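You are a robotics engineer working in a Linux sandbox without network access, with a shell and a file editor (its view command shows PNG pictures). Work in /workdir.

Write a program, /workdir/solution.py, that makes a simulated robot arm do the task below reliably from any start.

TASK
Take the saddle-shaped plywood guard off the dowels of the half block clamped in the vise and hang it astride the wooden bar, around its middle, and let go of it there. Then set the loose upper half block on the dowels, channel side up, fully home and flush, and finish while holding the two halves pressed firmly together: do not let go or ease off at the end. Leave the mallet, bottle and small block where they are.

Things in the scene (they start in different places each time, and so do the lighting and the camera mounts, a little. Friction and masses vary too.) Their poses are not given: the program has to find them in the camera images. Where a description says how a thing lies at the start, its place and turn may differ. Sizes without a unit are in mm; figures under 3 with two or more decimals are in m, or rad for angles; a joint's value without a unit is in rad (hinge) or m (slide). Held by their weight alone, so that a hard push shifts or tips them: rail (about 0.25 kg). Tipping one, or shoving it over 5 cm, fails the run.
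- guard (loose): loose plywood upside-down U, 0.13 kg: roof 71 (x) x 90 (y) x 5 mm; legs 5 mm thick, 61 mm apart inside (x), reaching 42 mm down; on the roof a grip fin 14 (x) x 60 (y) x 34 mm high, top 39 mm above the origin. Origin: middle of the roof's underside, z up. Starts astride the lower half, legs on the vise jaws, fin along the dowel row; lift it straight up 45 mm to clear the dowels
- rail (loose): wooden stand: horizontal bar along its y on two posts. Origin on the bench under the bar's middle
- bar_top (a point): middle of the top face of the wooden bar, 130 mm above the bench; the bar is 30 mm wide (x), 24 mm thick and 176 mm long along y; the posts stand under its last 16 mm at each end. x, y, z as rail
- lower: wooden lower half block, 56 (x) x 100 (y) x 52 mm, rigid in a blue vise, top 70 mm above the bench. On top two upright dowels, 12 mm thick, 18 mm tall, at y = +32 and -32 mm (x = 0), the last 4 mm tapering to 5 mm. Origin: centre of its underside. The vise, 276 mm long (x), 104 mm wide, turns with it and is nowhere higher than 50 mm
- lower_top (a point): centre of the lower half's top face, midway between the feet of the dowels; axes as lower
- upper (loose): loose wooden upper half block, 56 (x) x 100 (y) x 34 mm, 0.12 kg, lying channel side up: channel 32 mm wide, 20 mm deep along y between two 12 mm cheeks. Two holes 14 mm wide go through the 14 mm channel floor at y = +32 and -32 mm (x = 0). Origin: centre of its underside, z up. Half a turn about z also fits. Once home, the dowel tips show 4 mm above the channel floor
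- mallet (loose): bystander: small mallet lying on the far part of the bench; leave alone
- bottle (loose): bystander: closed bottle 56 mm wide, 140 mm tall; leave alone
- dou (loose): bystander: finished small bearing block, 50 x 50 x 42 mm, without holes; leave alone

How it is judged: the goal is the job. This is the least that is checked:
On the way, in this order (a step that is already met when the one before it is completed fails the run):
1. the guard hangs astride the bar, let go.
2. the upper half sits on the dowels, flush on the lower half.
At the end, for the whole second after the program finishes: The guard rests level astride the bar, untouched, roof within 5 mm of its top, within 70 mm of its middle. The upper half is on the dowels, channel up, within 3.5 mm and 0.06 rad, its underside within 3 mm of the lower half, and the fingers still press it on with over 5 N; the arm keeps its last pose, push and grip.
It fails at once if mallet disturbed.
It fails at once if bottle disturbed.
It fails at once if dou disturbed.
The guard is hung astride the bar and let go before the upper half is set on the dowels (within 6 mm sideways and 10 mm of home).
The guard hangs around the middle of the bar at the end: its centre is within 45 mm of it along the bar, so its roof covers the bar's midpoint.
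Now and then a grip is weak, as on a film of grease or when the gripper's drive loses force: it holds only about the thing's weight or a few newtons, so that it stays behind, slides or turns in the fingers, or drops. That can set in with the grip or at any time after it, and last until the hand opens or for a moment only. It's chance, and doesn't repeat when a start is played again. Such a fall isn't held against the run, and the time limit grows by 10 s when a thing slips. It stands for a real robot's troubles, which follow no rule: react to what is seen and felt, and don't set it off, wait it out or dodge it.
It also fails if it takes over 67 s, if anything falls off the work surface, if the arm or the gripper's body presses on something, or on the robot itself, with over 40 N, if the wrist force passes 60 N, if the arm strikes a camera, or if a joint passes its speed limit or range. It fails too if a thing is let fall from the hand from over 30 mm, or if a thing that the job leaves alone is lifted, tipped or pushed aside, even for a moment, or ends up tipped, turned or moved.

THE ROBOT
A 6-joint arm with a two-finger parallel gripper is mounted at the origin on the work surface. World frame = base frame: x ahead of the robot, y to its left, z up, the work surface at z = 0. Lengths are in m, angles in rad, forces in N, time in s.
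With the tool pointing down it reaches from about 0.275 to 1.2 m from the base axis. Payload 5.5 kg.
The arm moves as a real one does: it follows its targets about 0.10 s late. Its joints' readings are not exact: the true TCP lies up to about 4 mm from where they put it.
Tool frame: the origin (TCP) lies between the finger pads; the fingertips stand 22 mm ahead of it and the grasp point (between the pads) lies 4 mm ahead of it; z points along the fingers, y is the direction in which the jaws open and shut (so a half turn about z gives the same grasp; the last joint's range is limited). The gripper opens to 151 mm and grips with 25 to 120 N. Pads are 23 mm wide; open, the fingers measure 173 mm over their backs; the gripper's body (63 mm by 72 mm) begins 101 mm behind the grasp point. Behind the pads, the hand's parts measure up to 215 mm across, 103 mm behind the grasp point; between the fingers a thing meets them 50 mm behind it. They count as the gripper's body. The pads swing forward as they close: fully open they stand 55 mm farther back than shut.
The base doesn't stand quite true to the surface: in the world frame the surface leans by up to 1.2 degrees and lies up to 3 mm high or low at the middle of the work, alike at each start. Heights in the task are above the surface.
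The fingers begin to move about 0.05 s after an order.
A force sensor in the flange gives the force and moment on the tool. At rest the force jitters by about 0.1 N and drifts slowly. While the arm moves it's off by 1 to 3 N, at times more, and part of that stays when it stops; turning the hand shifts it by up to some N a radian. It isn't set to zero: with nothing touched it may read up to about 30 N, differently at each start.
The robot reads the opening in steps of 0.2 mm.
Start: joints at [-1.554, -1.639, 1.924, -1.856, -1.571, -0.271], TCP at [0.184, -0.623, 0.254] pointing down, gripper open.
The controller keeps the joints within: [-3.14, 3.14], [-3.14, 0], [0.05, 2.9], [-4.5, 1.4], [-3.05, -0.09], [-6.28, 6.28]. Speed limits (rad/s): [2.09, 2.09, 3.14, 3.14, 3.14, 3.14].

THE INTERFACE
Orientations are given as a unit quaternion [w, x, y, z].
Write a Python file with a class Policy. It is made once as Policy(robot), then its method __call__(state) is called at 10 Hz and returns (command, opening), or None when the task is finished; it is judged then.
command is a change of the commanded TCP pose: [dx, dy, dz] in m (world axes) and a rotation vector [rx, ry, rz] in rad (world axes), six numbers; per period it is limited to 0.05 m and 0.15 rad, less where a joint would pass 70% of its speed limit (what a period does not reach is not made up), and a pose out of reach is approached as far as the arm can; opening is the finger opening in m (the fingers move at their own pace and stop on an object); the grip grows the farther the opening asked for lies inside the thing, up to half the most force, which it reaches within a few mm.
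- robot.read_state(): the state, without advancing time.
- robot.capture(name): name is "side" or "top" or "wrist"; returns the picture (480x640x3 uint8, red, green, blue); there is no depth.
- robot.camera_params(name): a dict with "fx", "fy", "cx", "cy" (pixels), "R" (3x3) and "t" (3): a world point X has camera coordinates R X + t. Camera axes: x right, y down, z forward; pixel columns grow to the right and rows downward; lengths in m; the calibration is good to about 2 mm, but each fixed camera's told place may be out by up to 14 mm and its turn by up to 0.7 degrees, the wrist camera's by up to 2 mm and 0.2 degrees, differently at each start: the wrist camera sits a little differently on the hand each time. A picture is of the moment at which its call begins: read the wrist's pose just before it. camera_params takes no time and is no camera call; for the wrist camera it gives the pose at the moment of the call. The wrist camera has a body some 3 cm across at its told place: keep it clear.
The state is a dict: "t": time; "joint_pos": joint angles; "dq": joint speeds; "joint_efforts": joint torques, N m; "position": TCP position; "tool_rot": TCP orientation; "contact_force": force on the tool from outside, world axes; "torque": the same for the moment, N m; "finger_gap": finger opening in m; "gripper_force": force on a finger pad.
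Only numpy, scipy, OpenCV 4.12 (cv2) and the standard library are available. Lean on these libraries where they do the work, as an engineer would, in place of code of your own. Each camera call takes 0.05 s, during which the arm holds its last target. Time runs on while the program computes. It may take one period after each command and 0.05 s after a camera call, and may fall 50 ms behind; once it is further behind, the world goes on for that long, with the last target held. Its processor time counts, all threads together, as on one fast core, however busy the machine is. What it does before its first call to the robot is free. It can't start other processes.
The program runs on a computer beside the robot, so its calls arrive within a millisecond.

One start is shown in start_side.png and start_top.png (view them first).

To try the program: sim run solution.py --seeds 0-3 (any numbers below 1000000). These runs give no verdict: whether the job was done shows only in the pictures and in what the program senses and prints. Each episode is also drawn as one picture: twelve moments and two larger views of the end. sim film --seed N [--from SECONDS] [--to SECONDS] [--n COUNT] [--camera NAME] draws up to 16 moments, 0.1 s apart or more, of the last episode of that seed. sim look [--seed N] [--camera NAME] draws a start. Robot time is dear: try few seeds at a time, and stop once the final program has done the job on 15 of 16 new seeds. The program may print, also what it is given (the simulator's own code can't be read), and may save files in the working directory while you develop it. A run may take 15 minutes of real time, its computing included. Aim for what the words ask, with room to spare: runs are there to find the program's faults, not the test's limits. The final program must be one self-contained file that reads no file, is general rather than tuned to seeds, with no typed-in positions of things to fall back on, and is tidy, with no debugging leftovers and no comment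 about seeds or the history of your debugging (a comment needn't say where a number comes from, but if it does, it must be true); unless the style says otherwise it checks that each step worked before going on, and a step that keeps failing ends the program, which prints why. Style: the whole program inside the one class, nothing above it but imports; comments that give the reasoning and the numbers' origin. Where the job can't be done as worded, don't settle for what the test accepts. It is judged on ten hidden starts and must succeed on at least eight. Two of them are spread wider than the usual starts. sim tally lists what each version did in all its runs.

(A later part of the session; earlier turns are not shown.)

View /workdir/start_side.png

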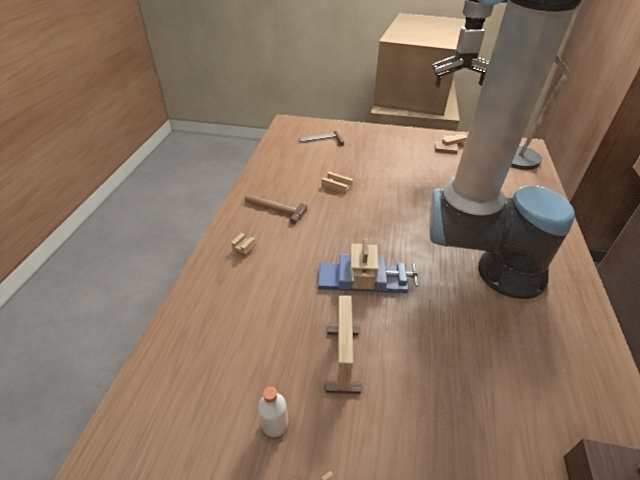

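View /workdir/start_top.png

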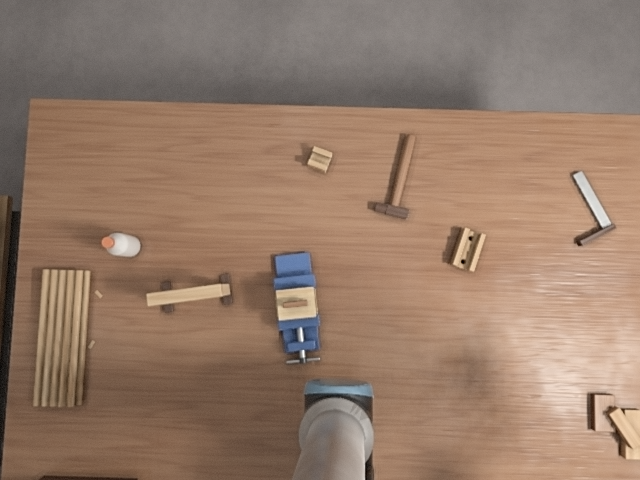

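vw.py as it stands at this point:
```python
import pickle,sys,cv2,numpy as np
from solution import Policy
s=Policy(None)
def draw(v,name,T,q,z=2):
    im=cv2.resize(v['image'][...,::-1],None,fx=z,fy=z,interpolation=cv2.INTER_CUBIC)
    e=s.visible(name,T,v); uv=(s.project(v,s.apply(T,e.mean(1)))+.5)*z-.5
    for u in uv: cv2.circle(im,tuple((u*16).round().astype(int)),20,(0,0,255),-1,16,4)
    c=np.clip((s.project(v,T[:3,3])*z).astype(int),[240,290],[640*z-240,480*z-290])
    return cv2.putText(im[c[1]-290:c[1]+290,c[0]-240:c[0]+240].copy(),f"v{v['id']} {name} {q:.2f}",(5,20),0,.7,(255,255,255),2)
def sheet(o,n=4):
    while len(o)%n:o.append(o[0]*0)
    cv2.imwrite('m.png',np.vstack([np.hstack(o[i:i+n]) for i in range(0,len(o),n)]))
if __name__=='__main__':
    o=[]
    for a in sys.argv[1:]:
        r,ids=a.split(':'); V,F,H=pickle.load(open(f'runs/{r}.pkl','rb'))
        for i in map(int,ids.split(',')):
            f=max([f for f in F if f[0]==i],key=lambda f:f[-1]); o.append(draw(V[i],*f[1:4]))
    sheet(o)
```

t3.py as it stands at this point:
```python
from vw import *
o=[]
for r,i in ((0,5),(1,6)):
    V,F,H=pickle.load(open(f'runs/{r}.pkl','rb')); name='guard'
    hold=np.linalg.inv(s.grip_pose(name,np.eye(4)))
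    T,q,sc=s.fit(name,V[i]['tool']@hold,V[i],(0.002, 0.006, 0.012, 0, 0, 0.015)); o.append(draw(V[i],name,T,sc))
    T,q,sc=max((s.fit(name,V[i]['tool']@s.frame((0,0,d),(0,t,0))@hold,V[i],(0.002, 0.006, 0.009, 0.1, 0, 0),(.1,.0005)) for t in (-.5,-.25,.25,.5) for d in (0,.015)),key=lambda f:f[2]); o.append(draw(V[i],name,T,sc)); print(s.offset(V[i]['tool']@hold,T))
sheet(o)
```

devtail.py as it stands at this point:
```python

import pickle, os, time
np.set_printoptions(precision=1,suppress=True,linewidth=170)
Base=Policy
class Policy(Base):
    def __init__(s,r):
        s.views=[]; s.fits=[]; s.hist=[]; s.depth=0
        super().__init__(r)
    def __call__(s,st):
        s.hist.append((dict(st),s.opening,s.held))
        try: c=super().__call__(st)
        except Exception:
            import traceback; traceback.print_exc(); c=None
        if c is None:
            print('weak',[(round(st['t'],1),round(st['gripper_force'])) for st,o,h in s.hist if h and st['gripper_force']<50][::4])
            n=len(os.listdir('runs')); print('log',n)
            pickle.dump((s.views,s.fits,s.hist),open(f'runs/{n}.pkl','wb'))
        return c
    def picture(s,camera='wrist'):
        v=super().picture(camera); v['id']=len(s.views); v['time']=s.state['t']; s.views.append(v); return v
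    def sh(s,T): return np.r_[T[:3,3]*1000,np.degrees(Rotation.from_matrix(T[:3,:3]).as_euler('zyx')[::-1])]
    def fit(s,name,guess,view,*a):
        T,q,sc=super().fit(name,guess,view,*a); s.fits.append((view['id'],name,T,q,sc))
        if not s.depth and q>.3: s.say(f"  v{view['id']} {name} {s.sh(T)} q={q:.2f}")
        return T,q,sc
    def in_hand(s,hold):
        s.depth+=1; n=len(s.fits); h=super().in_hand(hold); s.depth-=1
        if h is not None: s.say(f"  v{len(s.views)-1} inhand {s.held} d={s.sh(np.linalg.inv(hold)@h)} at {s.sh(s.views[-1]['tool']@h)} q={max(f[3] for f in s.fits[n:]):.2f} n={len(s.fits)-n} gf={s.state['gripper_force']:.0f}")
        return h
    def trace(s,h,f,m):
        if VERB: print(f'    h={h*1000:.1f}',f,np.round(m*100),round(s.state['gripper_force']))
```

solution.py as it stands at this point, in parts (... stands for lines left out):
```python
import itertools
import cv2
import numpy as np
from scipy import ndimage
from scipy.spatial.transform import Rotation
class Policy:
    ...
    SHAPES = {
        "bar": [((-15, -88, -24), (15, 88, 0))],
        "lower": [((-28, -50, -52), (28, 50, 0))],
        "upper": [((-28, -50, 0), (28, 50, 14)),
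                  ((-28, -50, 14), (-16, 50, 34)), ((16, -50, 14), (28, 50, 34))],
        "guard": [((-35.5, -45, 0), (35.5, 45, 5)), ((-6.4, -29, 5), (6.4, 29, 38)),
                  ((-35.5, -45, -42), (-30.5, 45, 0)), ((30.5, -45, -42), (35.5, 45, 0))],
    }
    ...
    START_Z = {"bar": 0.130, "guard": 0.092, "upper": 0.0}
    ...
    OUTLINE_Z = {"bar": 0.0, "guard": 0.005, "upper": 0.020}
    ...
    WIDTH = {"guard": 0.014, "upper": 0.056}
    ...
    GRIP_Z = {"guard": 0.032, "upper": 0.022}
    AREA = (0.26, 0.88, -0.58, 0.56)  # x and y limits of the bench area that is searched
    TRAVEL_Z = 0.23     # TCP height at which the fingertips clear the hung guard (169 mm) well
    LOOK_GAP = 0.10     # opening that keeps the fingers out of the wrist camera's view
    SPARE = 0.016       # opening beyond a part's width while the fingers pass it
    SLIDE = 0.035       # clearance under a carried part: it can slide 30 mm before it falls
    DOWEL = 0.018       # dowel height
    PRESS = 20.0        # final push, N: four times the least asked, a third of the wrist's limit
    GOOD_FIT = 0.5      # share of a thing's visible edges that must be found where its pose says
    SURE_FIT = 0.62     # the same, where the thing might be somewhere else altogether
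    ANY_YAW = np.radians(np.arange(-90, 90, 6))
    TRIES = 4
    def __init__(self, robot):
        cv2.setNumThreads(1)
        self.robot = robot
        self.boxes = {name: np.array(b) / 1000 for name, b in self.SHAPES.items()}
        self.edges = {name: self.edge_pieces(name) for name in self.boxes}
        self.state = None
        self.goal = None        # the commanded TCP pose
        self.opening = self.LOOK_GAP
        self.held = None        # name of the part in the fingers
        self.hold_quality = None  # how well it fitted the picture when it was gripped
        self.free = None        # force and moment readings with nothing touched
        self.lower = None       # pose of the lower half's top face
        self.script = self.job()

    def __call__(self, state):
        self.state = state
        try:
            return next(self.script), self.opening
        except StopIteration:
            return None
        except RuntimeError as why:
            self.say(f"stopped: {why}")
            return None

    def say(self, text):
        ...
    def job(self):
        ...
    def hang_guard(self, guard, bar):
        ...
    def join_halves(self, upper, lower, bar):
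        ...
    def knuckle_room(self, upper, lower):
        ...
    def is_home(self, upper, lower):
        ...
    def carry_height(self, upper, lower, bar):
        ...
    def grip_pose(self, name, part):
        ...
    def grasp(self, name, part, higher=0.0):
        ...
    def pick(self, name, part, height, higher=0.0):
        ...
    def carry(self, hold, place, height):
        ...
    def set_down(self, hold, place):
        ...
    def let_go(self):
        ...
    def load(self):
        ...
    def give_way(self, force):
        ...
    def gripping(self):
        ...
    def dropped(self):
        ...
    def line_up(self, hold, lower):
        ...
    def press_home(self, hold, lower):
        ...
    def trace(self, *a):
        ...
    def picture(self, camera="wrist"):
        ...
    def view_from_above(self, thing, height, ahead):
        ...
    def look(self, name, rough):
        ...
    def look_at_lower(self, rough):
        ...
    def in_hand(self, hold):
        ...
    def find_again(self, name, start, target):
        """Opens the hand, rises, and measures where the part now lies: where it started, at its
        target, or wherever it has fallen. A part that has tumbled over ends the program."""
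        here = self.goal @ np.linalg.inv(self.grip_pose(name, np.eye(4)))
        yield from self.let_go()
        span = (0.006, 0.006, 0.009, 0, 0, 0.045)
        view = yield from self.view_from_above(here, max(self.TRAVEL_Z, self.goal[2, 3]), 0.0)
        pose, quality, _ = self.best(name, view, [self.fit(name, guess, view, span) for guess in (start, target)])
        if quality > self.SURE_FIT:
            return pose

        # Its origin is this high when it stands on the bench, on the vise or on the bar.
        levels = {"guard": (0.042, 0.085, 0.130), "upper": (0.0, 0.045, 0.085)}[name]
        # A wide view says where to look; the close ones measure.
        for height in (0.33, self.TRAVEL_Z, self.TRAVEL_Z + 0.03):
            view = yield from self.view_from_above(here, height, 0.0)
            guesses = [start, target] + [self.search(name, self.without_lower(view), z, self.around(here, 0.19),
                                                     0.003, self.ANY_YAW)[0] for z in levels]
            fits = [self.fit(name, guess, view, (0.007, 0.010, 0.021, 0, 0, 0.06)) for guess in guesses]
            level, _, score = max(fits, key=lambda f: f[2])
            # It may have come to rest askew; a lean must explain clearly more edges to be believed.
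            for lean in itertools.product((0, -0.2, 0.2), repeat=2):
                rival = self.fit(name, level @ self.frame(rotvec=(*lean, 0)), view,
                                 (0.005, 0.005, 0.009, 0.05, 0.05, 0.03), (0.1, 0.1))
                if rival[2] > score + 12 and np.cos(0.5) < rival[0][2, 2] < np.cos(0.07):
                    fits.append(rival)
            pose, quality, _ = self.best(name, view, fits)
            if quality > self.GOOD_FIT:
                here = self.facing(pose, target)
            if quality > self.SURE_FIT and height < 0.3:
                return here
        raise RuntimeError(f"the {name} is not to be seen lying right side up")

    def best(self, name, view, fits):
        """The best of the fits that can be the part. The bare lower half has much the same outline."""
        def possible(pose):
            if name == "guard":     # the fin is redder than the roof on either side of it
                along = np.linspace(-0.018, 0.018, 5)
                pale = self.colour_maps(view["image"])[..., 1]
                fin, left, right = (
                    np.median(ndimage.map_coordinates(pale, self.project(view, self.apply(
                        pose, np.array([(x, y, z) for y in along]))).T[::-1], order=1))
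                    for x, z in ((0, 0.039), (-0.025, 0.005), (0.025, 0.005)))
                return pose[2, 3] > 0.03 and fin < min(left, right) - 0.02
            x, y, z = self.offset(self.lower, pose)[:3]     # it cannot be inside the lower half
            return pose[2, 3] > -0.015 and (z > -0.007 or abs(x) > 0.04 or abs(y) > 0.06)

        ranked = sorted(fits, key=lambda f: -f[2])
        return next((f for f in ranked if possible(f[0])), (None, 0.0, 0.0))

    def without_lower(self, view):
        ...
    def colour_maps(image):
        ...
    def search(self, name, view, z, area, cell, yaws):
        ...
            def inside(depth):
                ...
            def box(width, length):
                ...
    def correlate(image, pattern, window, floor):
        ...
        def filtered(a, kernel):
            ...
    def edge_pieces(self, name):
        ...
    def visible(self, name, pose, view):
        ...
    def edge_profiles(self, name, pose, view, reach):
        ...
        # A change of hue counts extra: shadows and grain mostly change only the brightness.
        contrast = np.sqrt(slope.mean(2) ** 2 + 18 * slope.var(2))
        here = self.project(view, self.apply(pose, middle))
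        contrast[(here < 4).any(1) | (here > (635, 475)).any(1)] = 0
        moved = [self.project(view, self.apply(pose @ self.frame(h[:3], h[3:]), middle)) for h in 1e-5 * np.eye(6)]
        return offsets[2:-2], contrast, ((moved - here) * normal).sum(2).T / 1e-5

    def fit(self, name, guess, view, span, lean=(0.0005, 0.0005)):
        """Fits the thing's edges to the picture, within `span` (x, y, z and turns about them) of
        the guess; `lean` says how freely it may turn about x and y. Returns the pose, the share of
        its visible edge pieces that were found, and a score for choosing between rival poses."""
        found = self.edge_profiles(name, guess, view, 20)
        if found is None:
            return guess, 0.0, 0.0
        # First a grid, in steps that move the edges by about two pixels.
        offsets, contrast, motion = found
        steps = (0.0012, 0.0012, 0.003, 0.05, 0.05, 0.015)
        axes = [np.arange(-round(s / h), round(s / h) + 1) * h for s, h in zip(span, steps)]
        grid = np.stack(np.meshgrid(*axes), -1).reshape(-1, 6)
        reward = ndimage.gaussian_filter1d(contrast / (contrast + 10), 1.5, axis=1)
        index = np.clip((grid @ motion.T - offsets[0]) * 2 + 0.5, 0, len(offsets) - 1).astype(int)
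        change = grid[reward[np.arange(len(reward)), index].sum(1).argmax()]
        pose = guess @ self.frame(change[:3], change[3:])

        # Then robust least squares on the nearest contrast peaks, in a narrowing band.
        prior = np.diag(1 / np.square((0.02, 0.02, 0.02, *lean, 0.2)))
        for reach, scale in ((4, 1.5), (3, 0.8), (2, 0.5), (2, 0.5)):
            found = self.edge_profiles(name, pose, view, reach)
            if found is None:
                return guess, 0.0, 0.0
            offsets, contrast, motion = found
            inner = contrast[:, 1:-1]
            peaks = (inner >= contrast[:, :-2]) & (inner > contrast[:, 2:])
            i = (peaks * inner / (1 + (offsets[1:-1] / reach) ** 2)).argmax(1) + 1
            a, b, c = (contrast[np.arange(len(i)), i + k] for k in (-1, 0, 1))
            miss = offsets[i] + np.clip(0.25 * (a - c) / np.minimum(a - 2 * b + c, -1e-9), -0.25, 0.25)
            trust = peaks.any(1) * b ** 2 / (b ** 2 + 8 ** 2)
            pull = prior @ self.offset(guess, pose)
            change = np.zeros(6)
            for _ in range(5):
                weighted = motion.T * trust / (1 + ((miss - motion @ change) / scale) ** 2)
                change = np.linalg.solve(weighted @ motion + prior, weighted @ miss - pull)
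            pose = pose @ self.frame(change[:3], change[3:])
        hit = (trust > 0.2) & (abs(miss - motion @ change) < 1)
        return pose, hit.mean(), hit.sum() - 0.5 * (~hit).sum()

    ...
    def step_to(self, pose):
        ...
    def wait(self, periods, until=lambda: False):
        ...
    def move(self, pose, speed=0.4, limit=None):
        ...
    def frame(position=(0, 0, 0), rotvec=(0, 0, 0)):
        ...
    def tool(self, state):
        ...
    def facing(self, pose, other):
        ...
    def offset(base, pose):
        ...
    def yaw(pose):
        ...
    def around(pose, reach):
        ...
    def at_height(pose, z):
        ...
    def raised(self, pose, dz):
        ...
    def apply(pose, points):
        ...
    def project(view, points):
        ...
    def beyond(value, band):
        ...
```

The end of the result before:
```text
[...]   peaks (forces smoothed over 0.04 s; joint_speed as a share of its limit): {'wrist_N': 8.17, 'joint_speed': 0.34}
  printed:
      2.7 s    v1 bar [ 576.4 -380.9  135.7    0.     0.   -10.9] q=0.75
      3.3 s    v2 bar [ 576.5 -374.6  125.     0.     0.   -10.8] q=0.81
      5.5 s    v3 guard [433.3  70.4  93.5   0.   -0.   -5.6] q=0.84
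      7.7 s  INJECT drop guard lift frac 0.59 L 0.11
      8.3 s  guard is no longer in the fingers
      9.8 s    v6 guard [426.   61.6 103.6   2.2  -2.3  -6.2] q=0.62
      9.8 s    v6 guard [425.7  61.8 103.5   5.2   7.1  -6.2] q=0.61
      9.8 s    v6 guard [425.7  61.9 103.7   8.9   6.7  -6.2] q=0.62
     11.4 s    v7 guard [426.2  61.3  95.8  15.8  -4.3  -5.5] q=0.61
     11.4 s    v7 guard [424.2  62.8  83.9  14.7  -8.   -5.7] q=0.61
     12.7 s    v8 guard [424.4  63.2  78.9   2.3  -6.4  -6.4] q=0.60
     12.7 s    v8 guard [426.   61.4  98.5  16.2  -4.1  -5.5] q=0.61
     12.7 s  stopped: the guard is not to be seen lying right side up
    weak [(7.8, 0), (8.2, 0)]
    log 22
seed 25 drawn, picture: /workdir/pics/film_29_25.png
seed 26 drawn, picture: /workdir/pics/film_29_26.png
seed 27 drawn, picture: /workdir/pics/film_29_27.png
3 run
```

```bash
cd /workdir; python3 - <<'E'
import pickle,numpy as np,cv2
o=[]
for r,ids in ((24,(21,23,24,26,30)),(23,(5,6,7,8)),(22,(5,6,8))):
    V,F,H=pickle.load(open(f'runs/{r}.pkl','rb'))
    o+=[cv2.putText(V[i]['image'][...,::-1].copy(),f'{r}:{i}',(5,25),0,.8,(255,255,255),2) for i in ids]
cv2.imwrite('m.png',np.vstack([np.hstack(o[i:i+3]) for i in range(0,12,3)]))
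E
```

View /workdir/m.png

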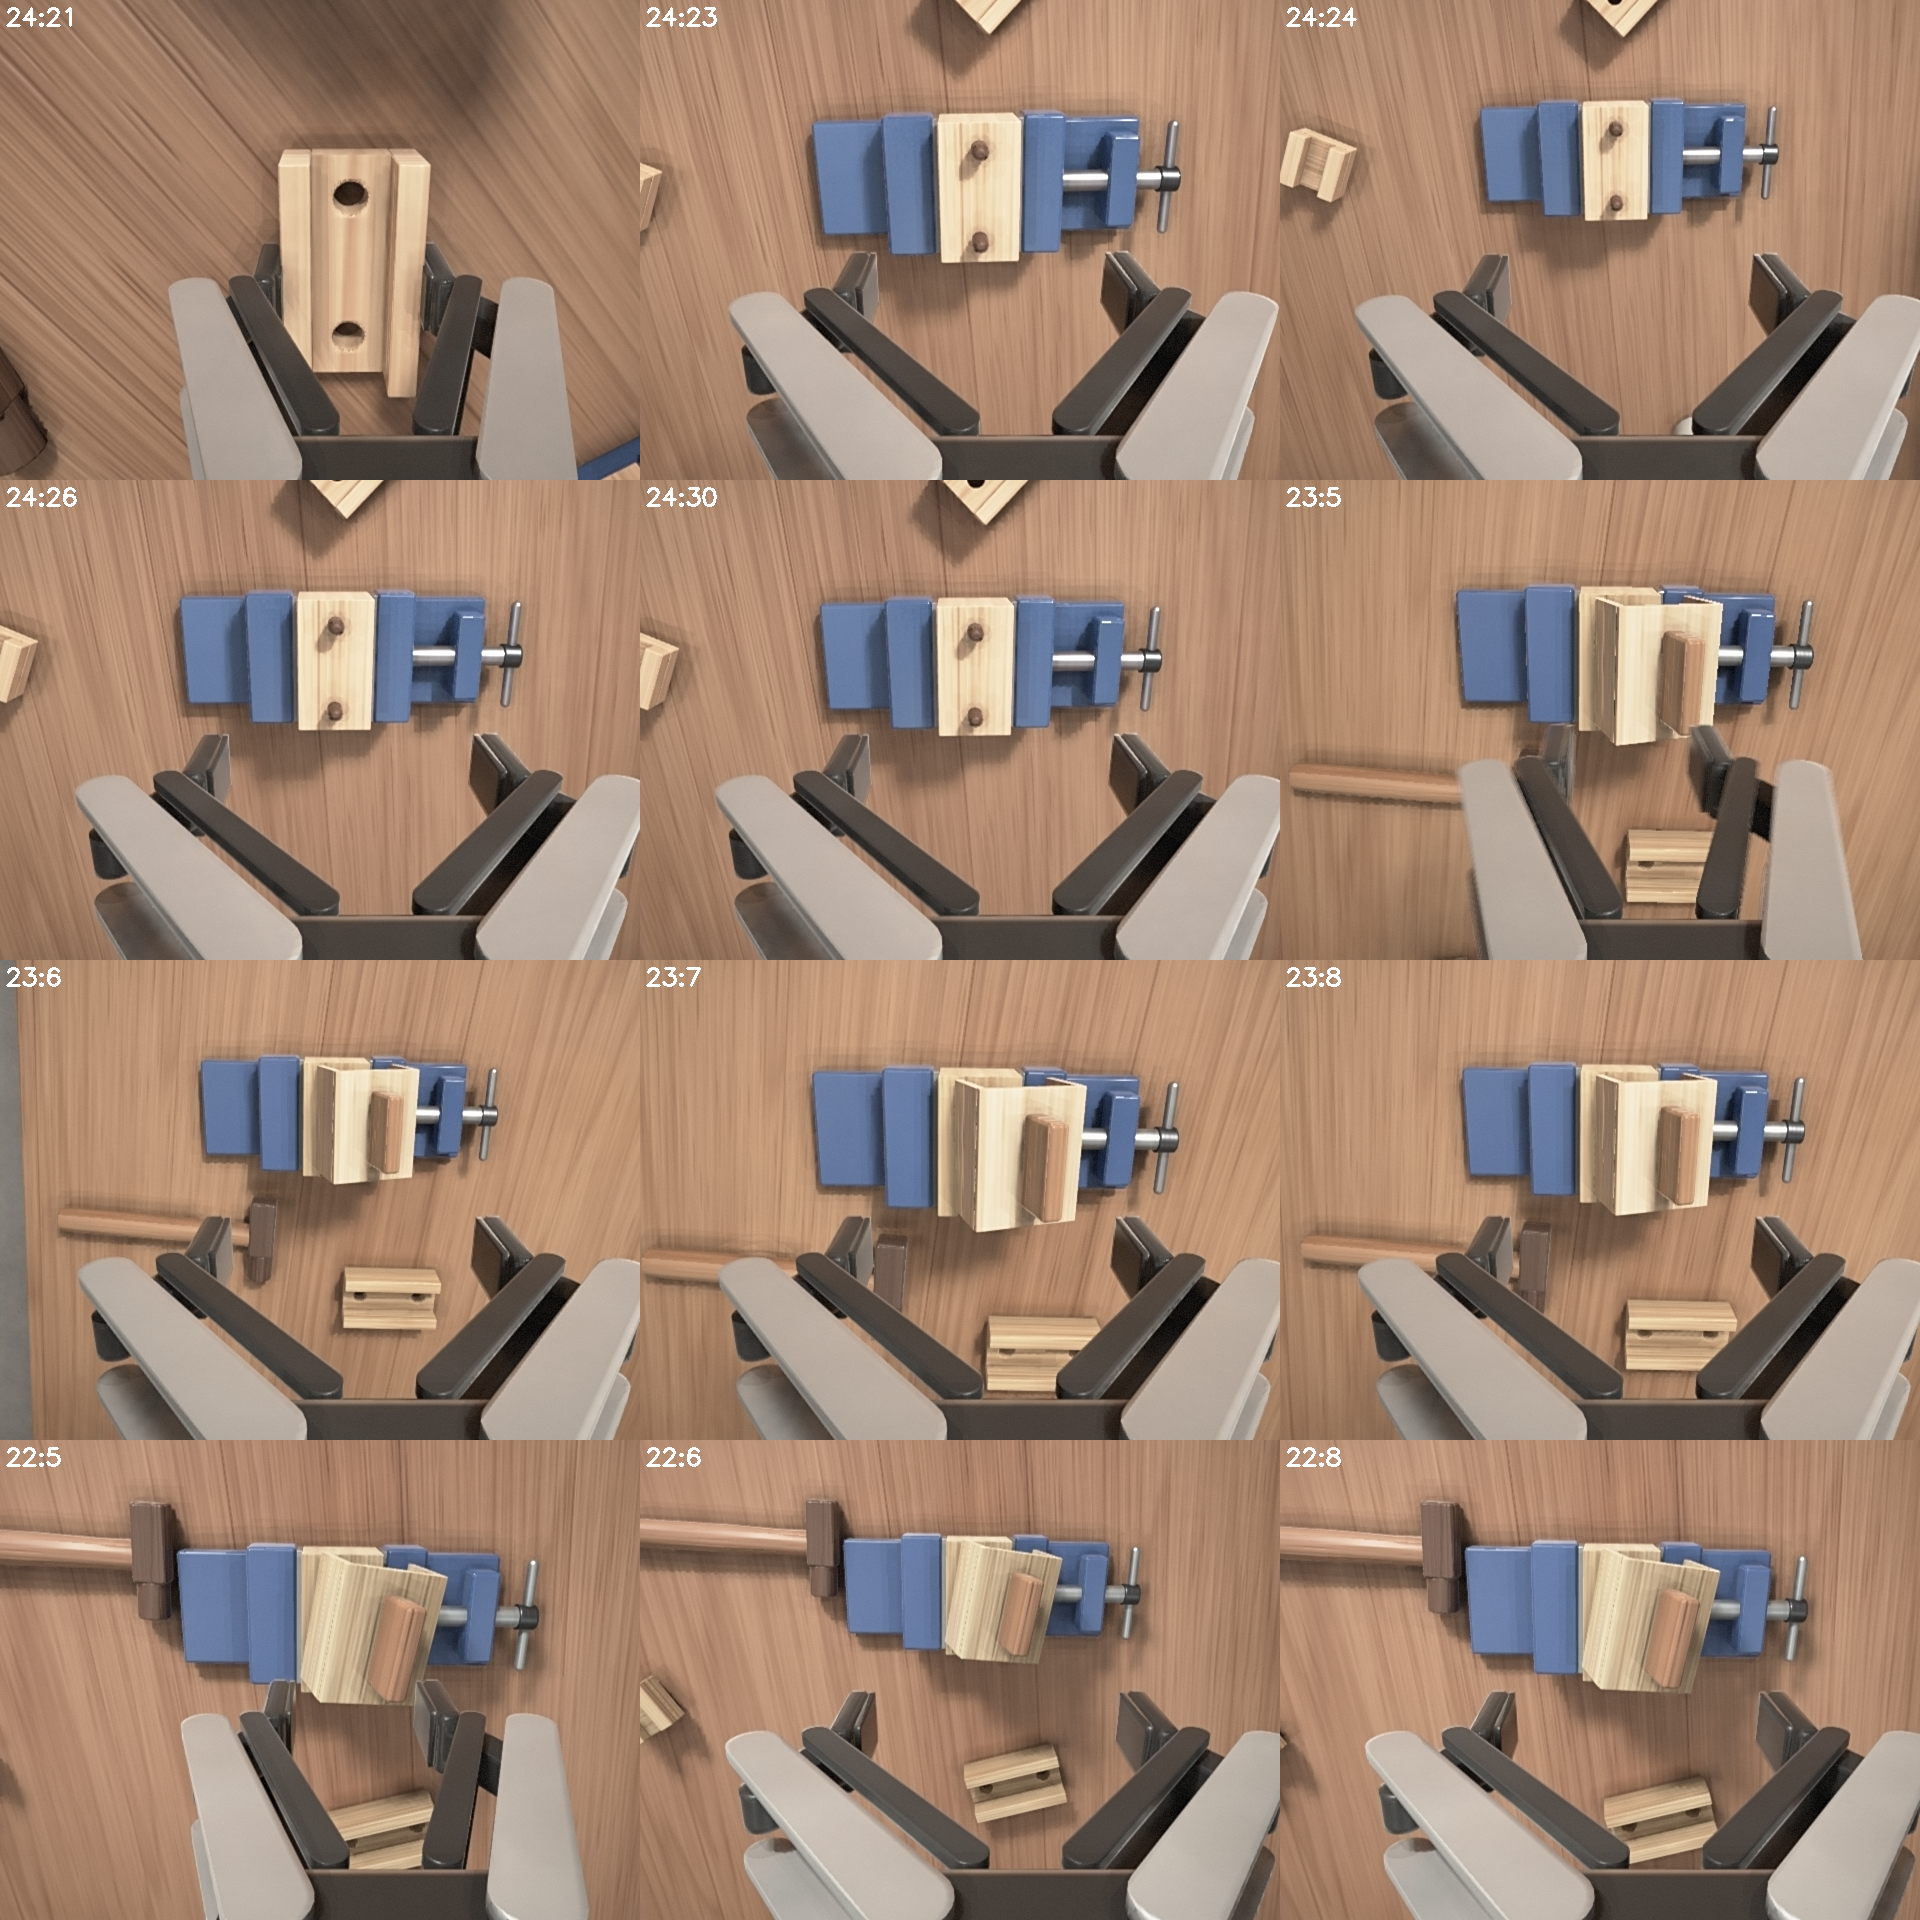

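```bash
cd /workdir; python3 - <<'E'
s=open('solution.py').read()
def rep(a,b):
    global s
    assert s.count(a)>=1,a
    s=s.replace(a,b)
a=s.index("        # Its origin is this high when"); b=s.index("    def best(self")
s=s[:a]+'''        # A wide view says where to look; the close ones measure.
        here = self.at_height(self.frame(self.last_held) @ self.frame(rotvec=(0, 0, self.yaw(here))), 0)
        for height, ahead in ((0.38, 0.04), (self.TRAVEL_Z, 0.0), (self.TRAVEL_Z + 0.03, 0.0)):
            view = yield from self.view_from_above(here, height, ahead)
            pose, quality, _ = self.hunt(name, view, here)
            if quality > self.GOOD_FIT:
                here = self.facing(pose, target)
            if quality > 0.7 and not ahead:
                return here
        raise RuntimeError(f"the {name} is not to be seen lying right side up")

    def hunt(self, name, view, near):
        """Best fit of a fallen part that lies right side up, perhaps askew, within 20 cm of `near`."""
        # Its origin is this high when it stands on the bench, on the vise or on the bar.
        levels = {"guard": (0.042, 0.100, 0.130), "upper": (0.0, 0.045, 0.085)}[name]
        bare = self.fit("lower", self.lower, view, (0.003, 0.005, 0, 0, 0, 0.03))[1] > 0.85
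        plain = self.without_lower(view) if bare else view
        fits = []
        for z in levels:
            guess, _ = self.search(name, plain, z, self.around(near, 0.2), 0.003, self.ANY_YAW)
            fits.append(self.fit(name, guess, plain, (0.008, 0.010, 0.018, 0, 0, 0.06), coarse=1.5))
            for lean in ((0.3, 0), (-0.3, 0), (0, 0.3), (0, -0.3)) if z > levels[0] else ():
                leaning = guess @ self.frame(rotvec=(*lean, 0))
                pose, _, _ = self.fit(name, leaning, plain, (0.014, 0.010, 0.012, 0, 0, 0.2), (0.1, 0.1), coarse=2)
                pose, quality, score = self.fit(name, pose, plain, (0.001, 0.001, 0.006, 0.1, 0.1, 0.015), (0.1, 0.1))
                # One picture gives a lean poorly: it must be plain, and explain clearly more edges.
                if np.cos(0.55) < pose[2, 2] < np.cos(0.1):
                    fits.append((pose, quality, score - 10))
        return self.best(name, view, fits)

'''+s[b:]
rep("lean=(0.0005, 0.0005)):","lean=(0.0005, 0.0005), coarse=1):")
rep("name, guess, view, 20)","name, guess, view, 20 * coarse)")
rep("steps = (0.0012, 0.0012, 0.003, 0.05, 0.05, 0.015)","steps = coarse * np.array((0.0012, 0.0012, 0.003, 0.05, 0.05, 0.015))")
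rep("(contrast + 10), 1.5, axis=1)","(contrast + 10), 1.5 * coarse, axis=1)")
rep("""        self.state = state
        try:""","""        self.state = state
        if self.held and self.gripping():
            self.last_held = state["position"]
        try:""")
rep("        self.script = self.job()","        self.last_held = None   # where the TCP was when a grip was last felt to be sound\n        self.script = self.job()")
rep("here = self.at_height(self.frame(self.last_held) @ self.frame(rotvec=(0, 0, self.yaw(here))), 0)","here[:3, 3] = self.last_held")
open('solution.py','w').write(s)
E
sed -i 's/def fit(s,name,guess,view,\*a):/def fit(s,name,guess,view,*a,**k):/; s/super().fit(name,guess,view,\*a)/super().fit(name,guess,view,*a,**k)/' devtail.py
cat >> devtail.py <<'E'
    def hunt(s,name,view,near):
        s.depth+=1; r=super().hunt(name,view,near); s.depth-=1
        s.say(f"  v{view['id']} hunt {name} {None if r[0] is None else s.sh(r[0])} Q={r[1]:.2f} {r[2]}"); return r
E
cat > t6.py <<'E'
from vw import *
import time
from scipy.spatial.transform import Rotation
np.set_printoptions(precision=1,suppress=True,linewidth=170)
sh=lambda T:np.r_[T[:3,3]*1000,np.degrees(Rotation.from_matrix(T[:3,:3]).as_euler('xyz'))]
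o=[]
for r,name,ids in ((23,'guard',(6,7,8)),(22,'guard',(6,7,8)),(24,'upper',(24,26)),(10,'guard',(9,10,17)),(19,'guard',(7,8)),(20,'guard',(7,8,9)),(1,'upper',(15,17)),(14,'upper',(13,)),(24,'guard',(5,18))):
    V,F,H=pickle.load(open(f'runs/{r}.pkl','rb'))
    L=[f for f in F if f[1]=='lower']
    s.lower=L[0][2] if L and name=='upper' else [f for f in F if f[1]=='guard'][0][2]@s.frame((0,0,-.022))
    for i in ids:
        t=time.process_time(); T,q,sc=s.hunt(name,V[i],V[i]['tool'])
        print(r,i,name,'bare %.2f'%s.fit("lower", s.lower, V[i], (0.003, 0.005, 0, 0, 0, 0.03))[1],None if T is None else sh(T),round(q,2),sc,round(time.process_time()-t,1))
        if T is not None and len(o)<12: o.append(draw(V[i],name,T,q))
sheet(o)
E
OMP_NUM_THREADS=1 python3 t6.py
```

View /workdir/m.png

```text
23 6 guard bare 0.64 [ 620.9 -229.8  126.8   -0.6  -19.2    7. ] 0.68 57.0 0.8
23 7 guard bare 0.66 [ 616.1 -222.9  102.1    0.4  -18.3    6.9] 0.76 78.5 0.6
23 8 guard bare 0.66 [ 616.1 -222.9  102.3    0.3  -18.3    6.9] 0.85 95.0 0.9
22 6 guard bare 0.68 None 0.0 0.0 0.8
22 7 guard bare 0.68 [275.2 221.4 100.   -0.  -17.2 -12. ] 0.0 -10.0 0.6
22 8 guard bare 0.68 [275.4 221.4 130.   -0.  -17.2 -12. ] 0.0 -10.0 0.6
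24 24 upper bare 0.89 [671.8 309.5  -0.6   0.    0.  -42. ] 0.37 1.0 1.5
24 26 upper bare 0.84 [501.1 140.  100.1 -17.   -0.7  -5.2] 0.59 38.0 1.3
10 9 guard bare 0.00 [364.  234.3  44.9   0.   -0.  -35.5] 0.83 61.0 0.8
10 10 guard bare 0.00 [364.4 232.6  45.1   0.    0.  -35.4] 0.79 62.5 0.9
10 17 guard bare 0.00 [426.  243.5  46.4   0.   -0.  -11.2] 0.81 65.5 0.8
19 7 guard bare 0.40 None 0.0 0.0 0.8
19 8 guard bare 0.92 None 0.0 0.0 0.9
20 7 guard bare 0.84 [ 406.9 -169.4   48.2    0.    -0.    83.6] 0.46 16.5 0.8
20 8 guard bare 0.94 [ 393.6 -165.2  115.2   -0.     0.    77.3] 0.43 13.5 0.8
20 9 guard bare 0.98 [ 415.7 -158.4  151.3  -12.4   -3.7   74.2] 0.35 -7.5 0.9
1 15 upper bare 0.68 [ 536.  -176.3   70.8   -0.    -0.    15.1] 0.79 84.0 1.4
1 17 upper bare 0.70 [ 536.5 -176.4   70.9    0.    -0.    15.2] 0.72 70.5 1.4
14 13 upper bare 1.00 [479.2 -92.3  -0.2   0.    0.  -90. ] 0.85 94.0 1.5
24 5 guard bare 0.69 [502.8 148.5  94.7   0.   -0.   -5.4] 0.83 68.0 0.8
24 18 guard bare 0.00 [ 366.9 -259.5  127.    -0.    -0.     9.6] 0.8 64.0 0.6
```

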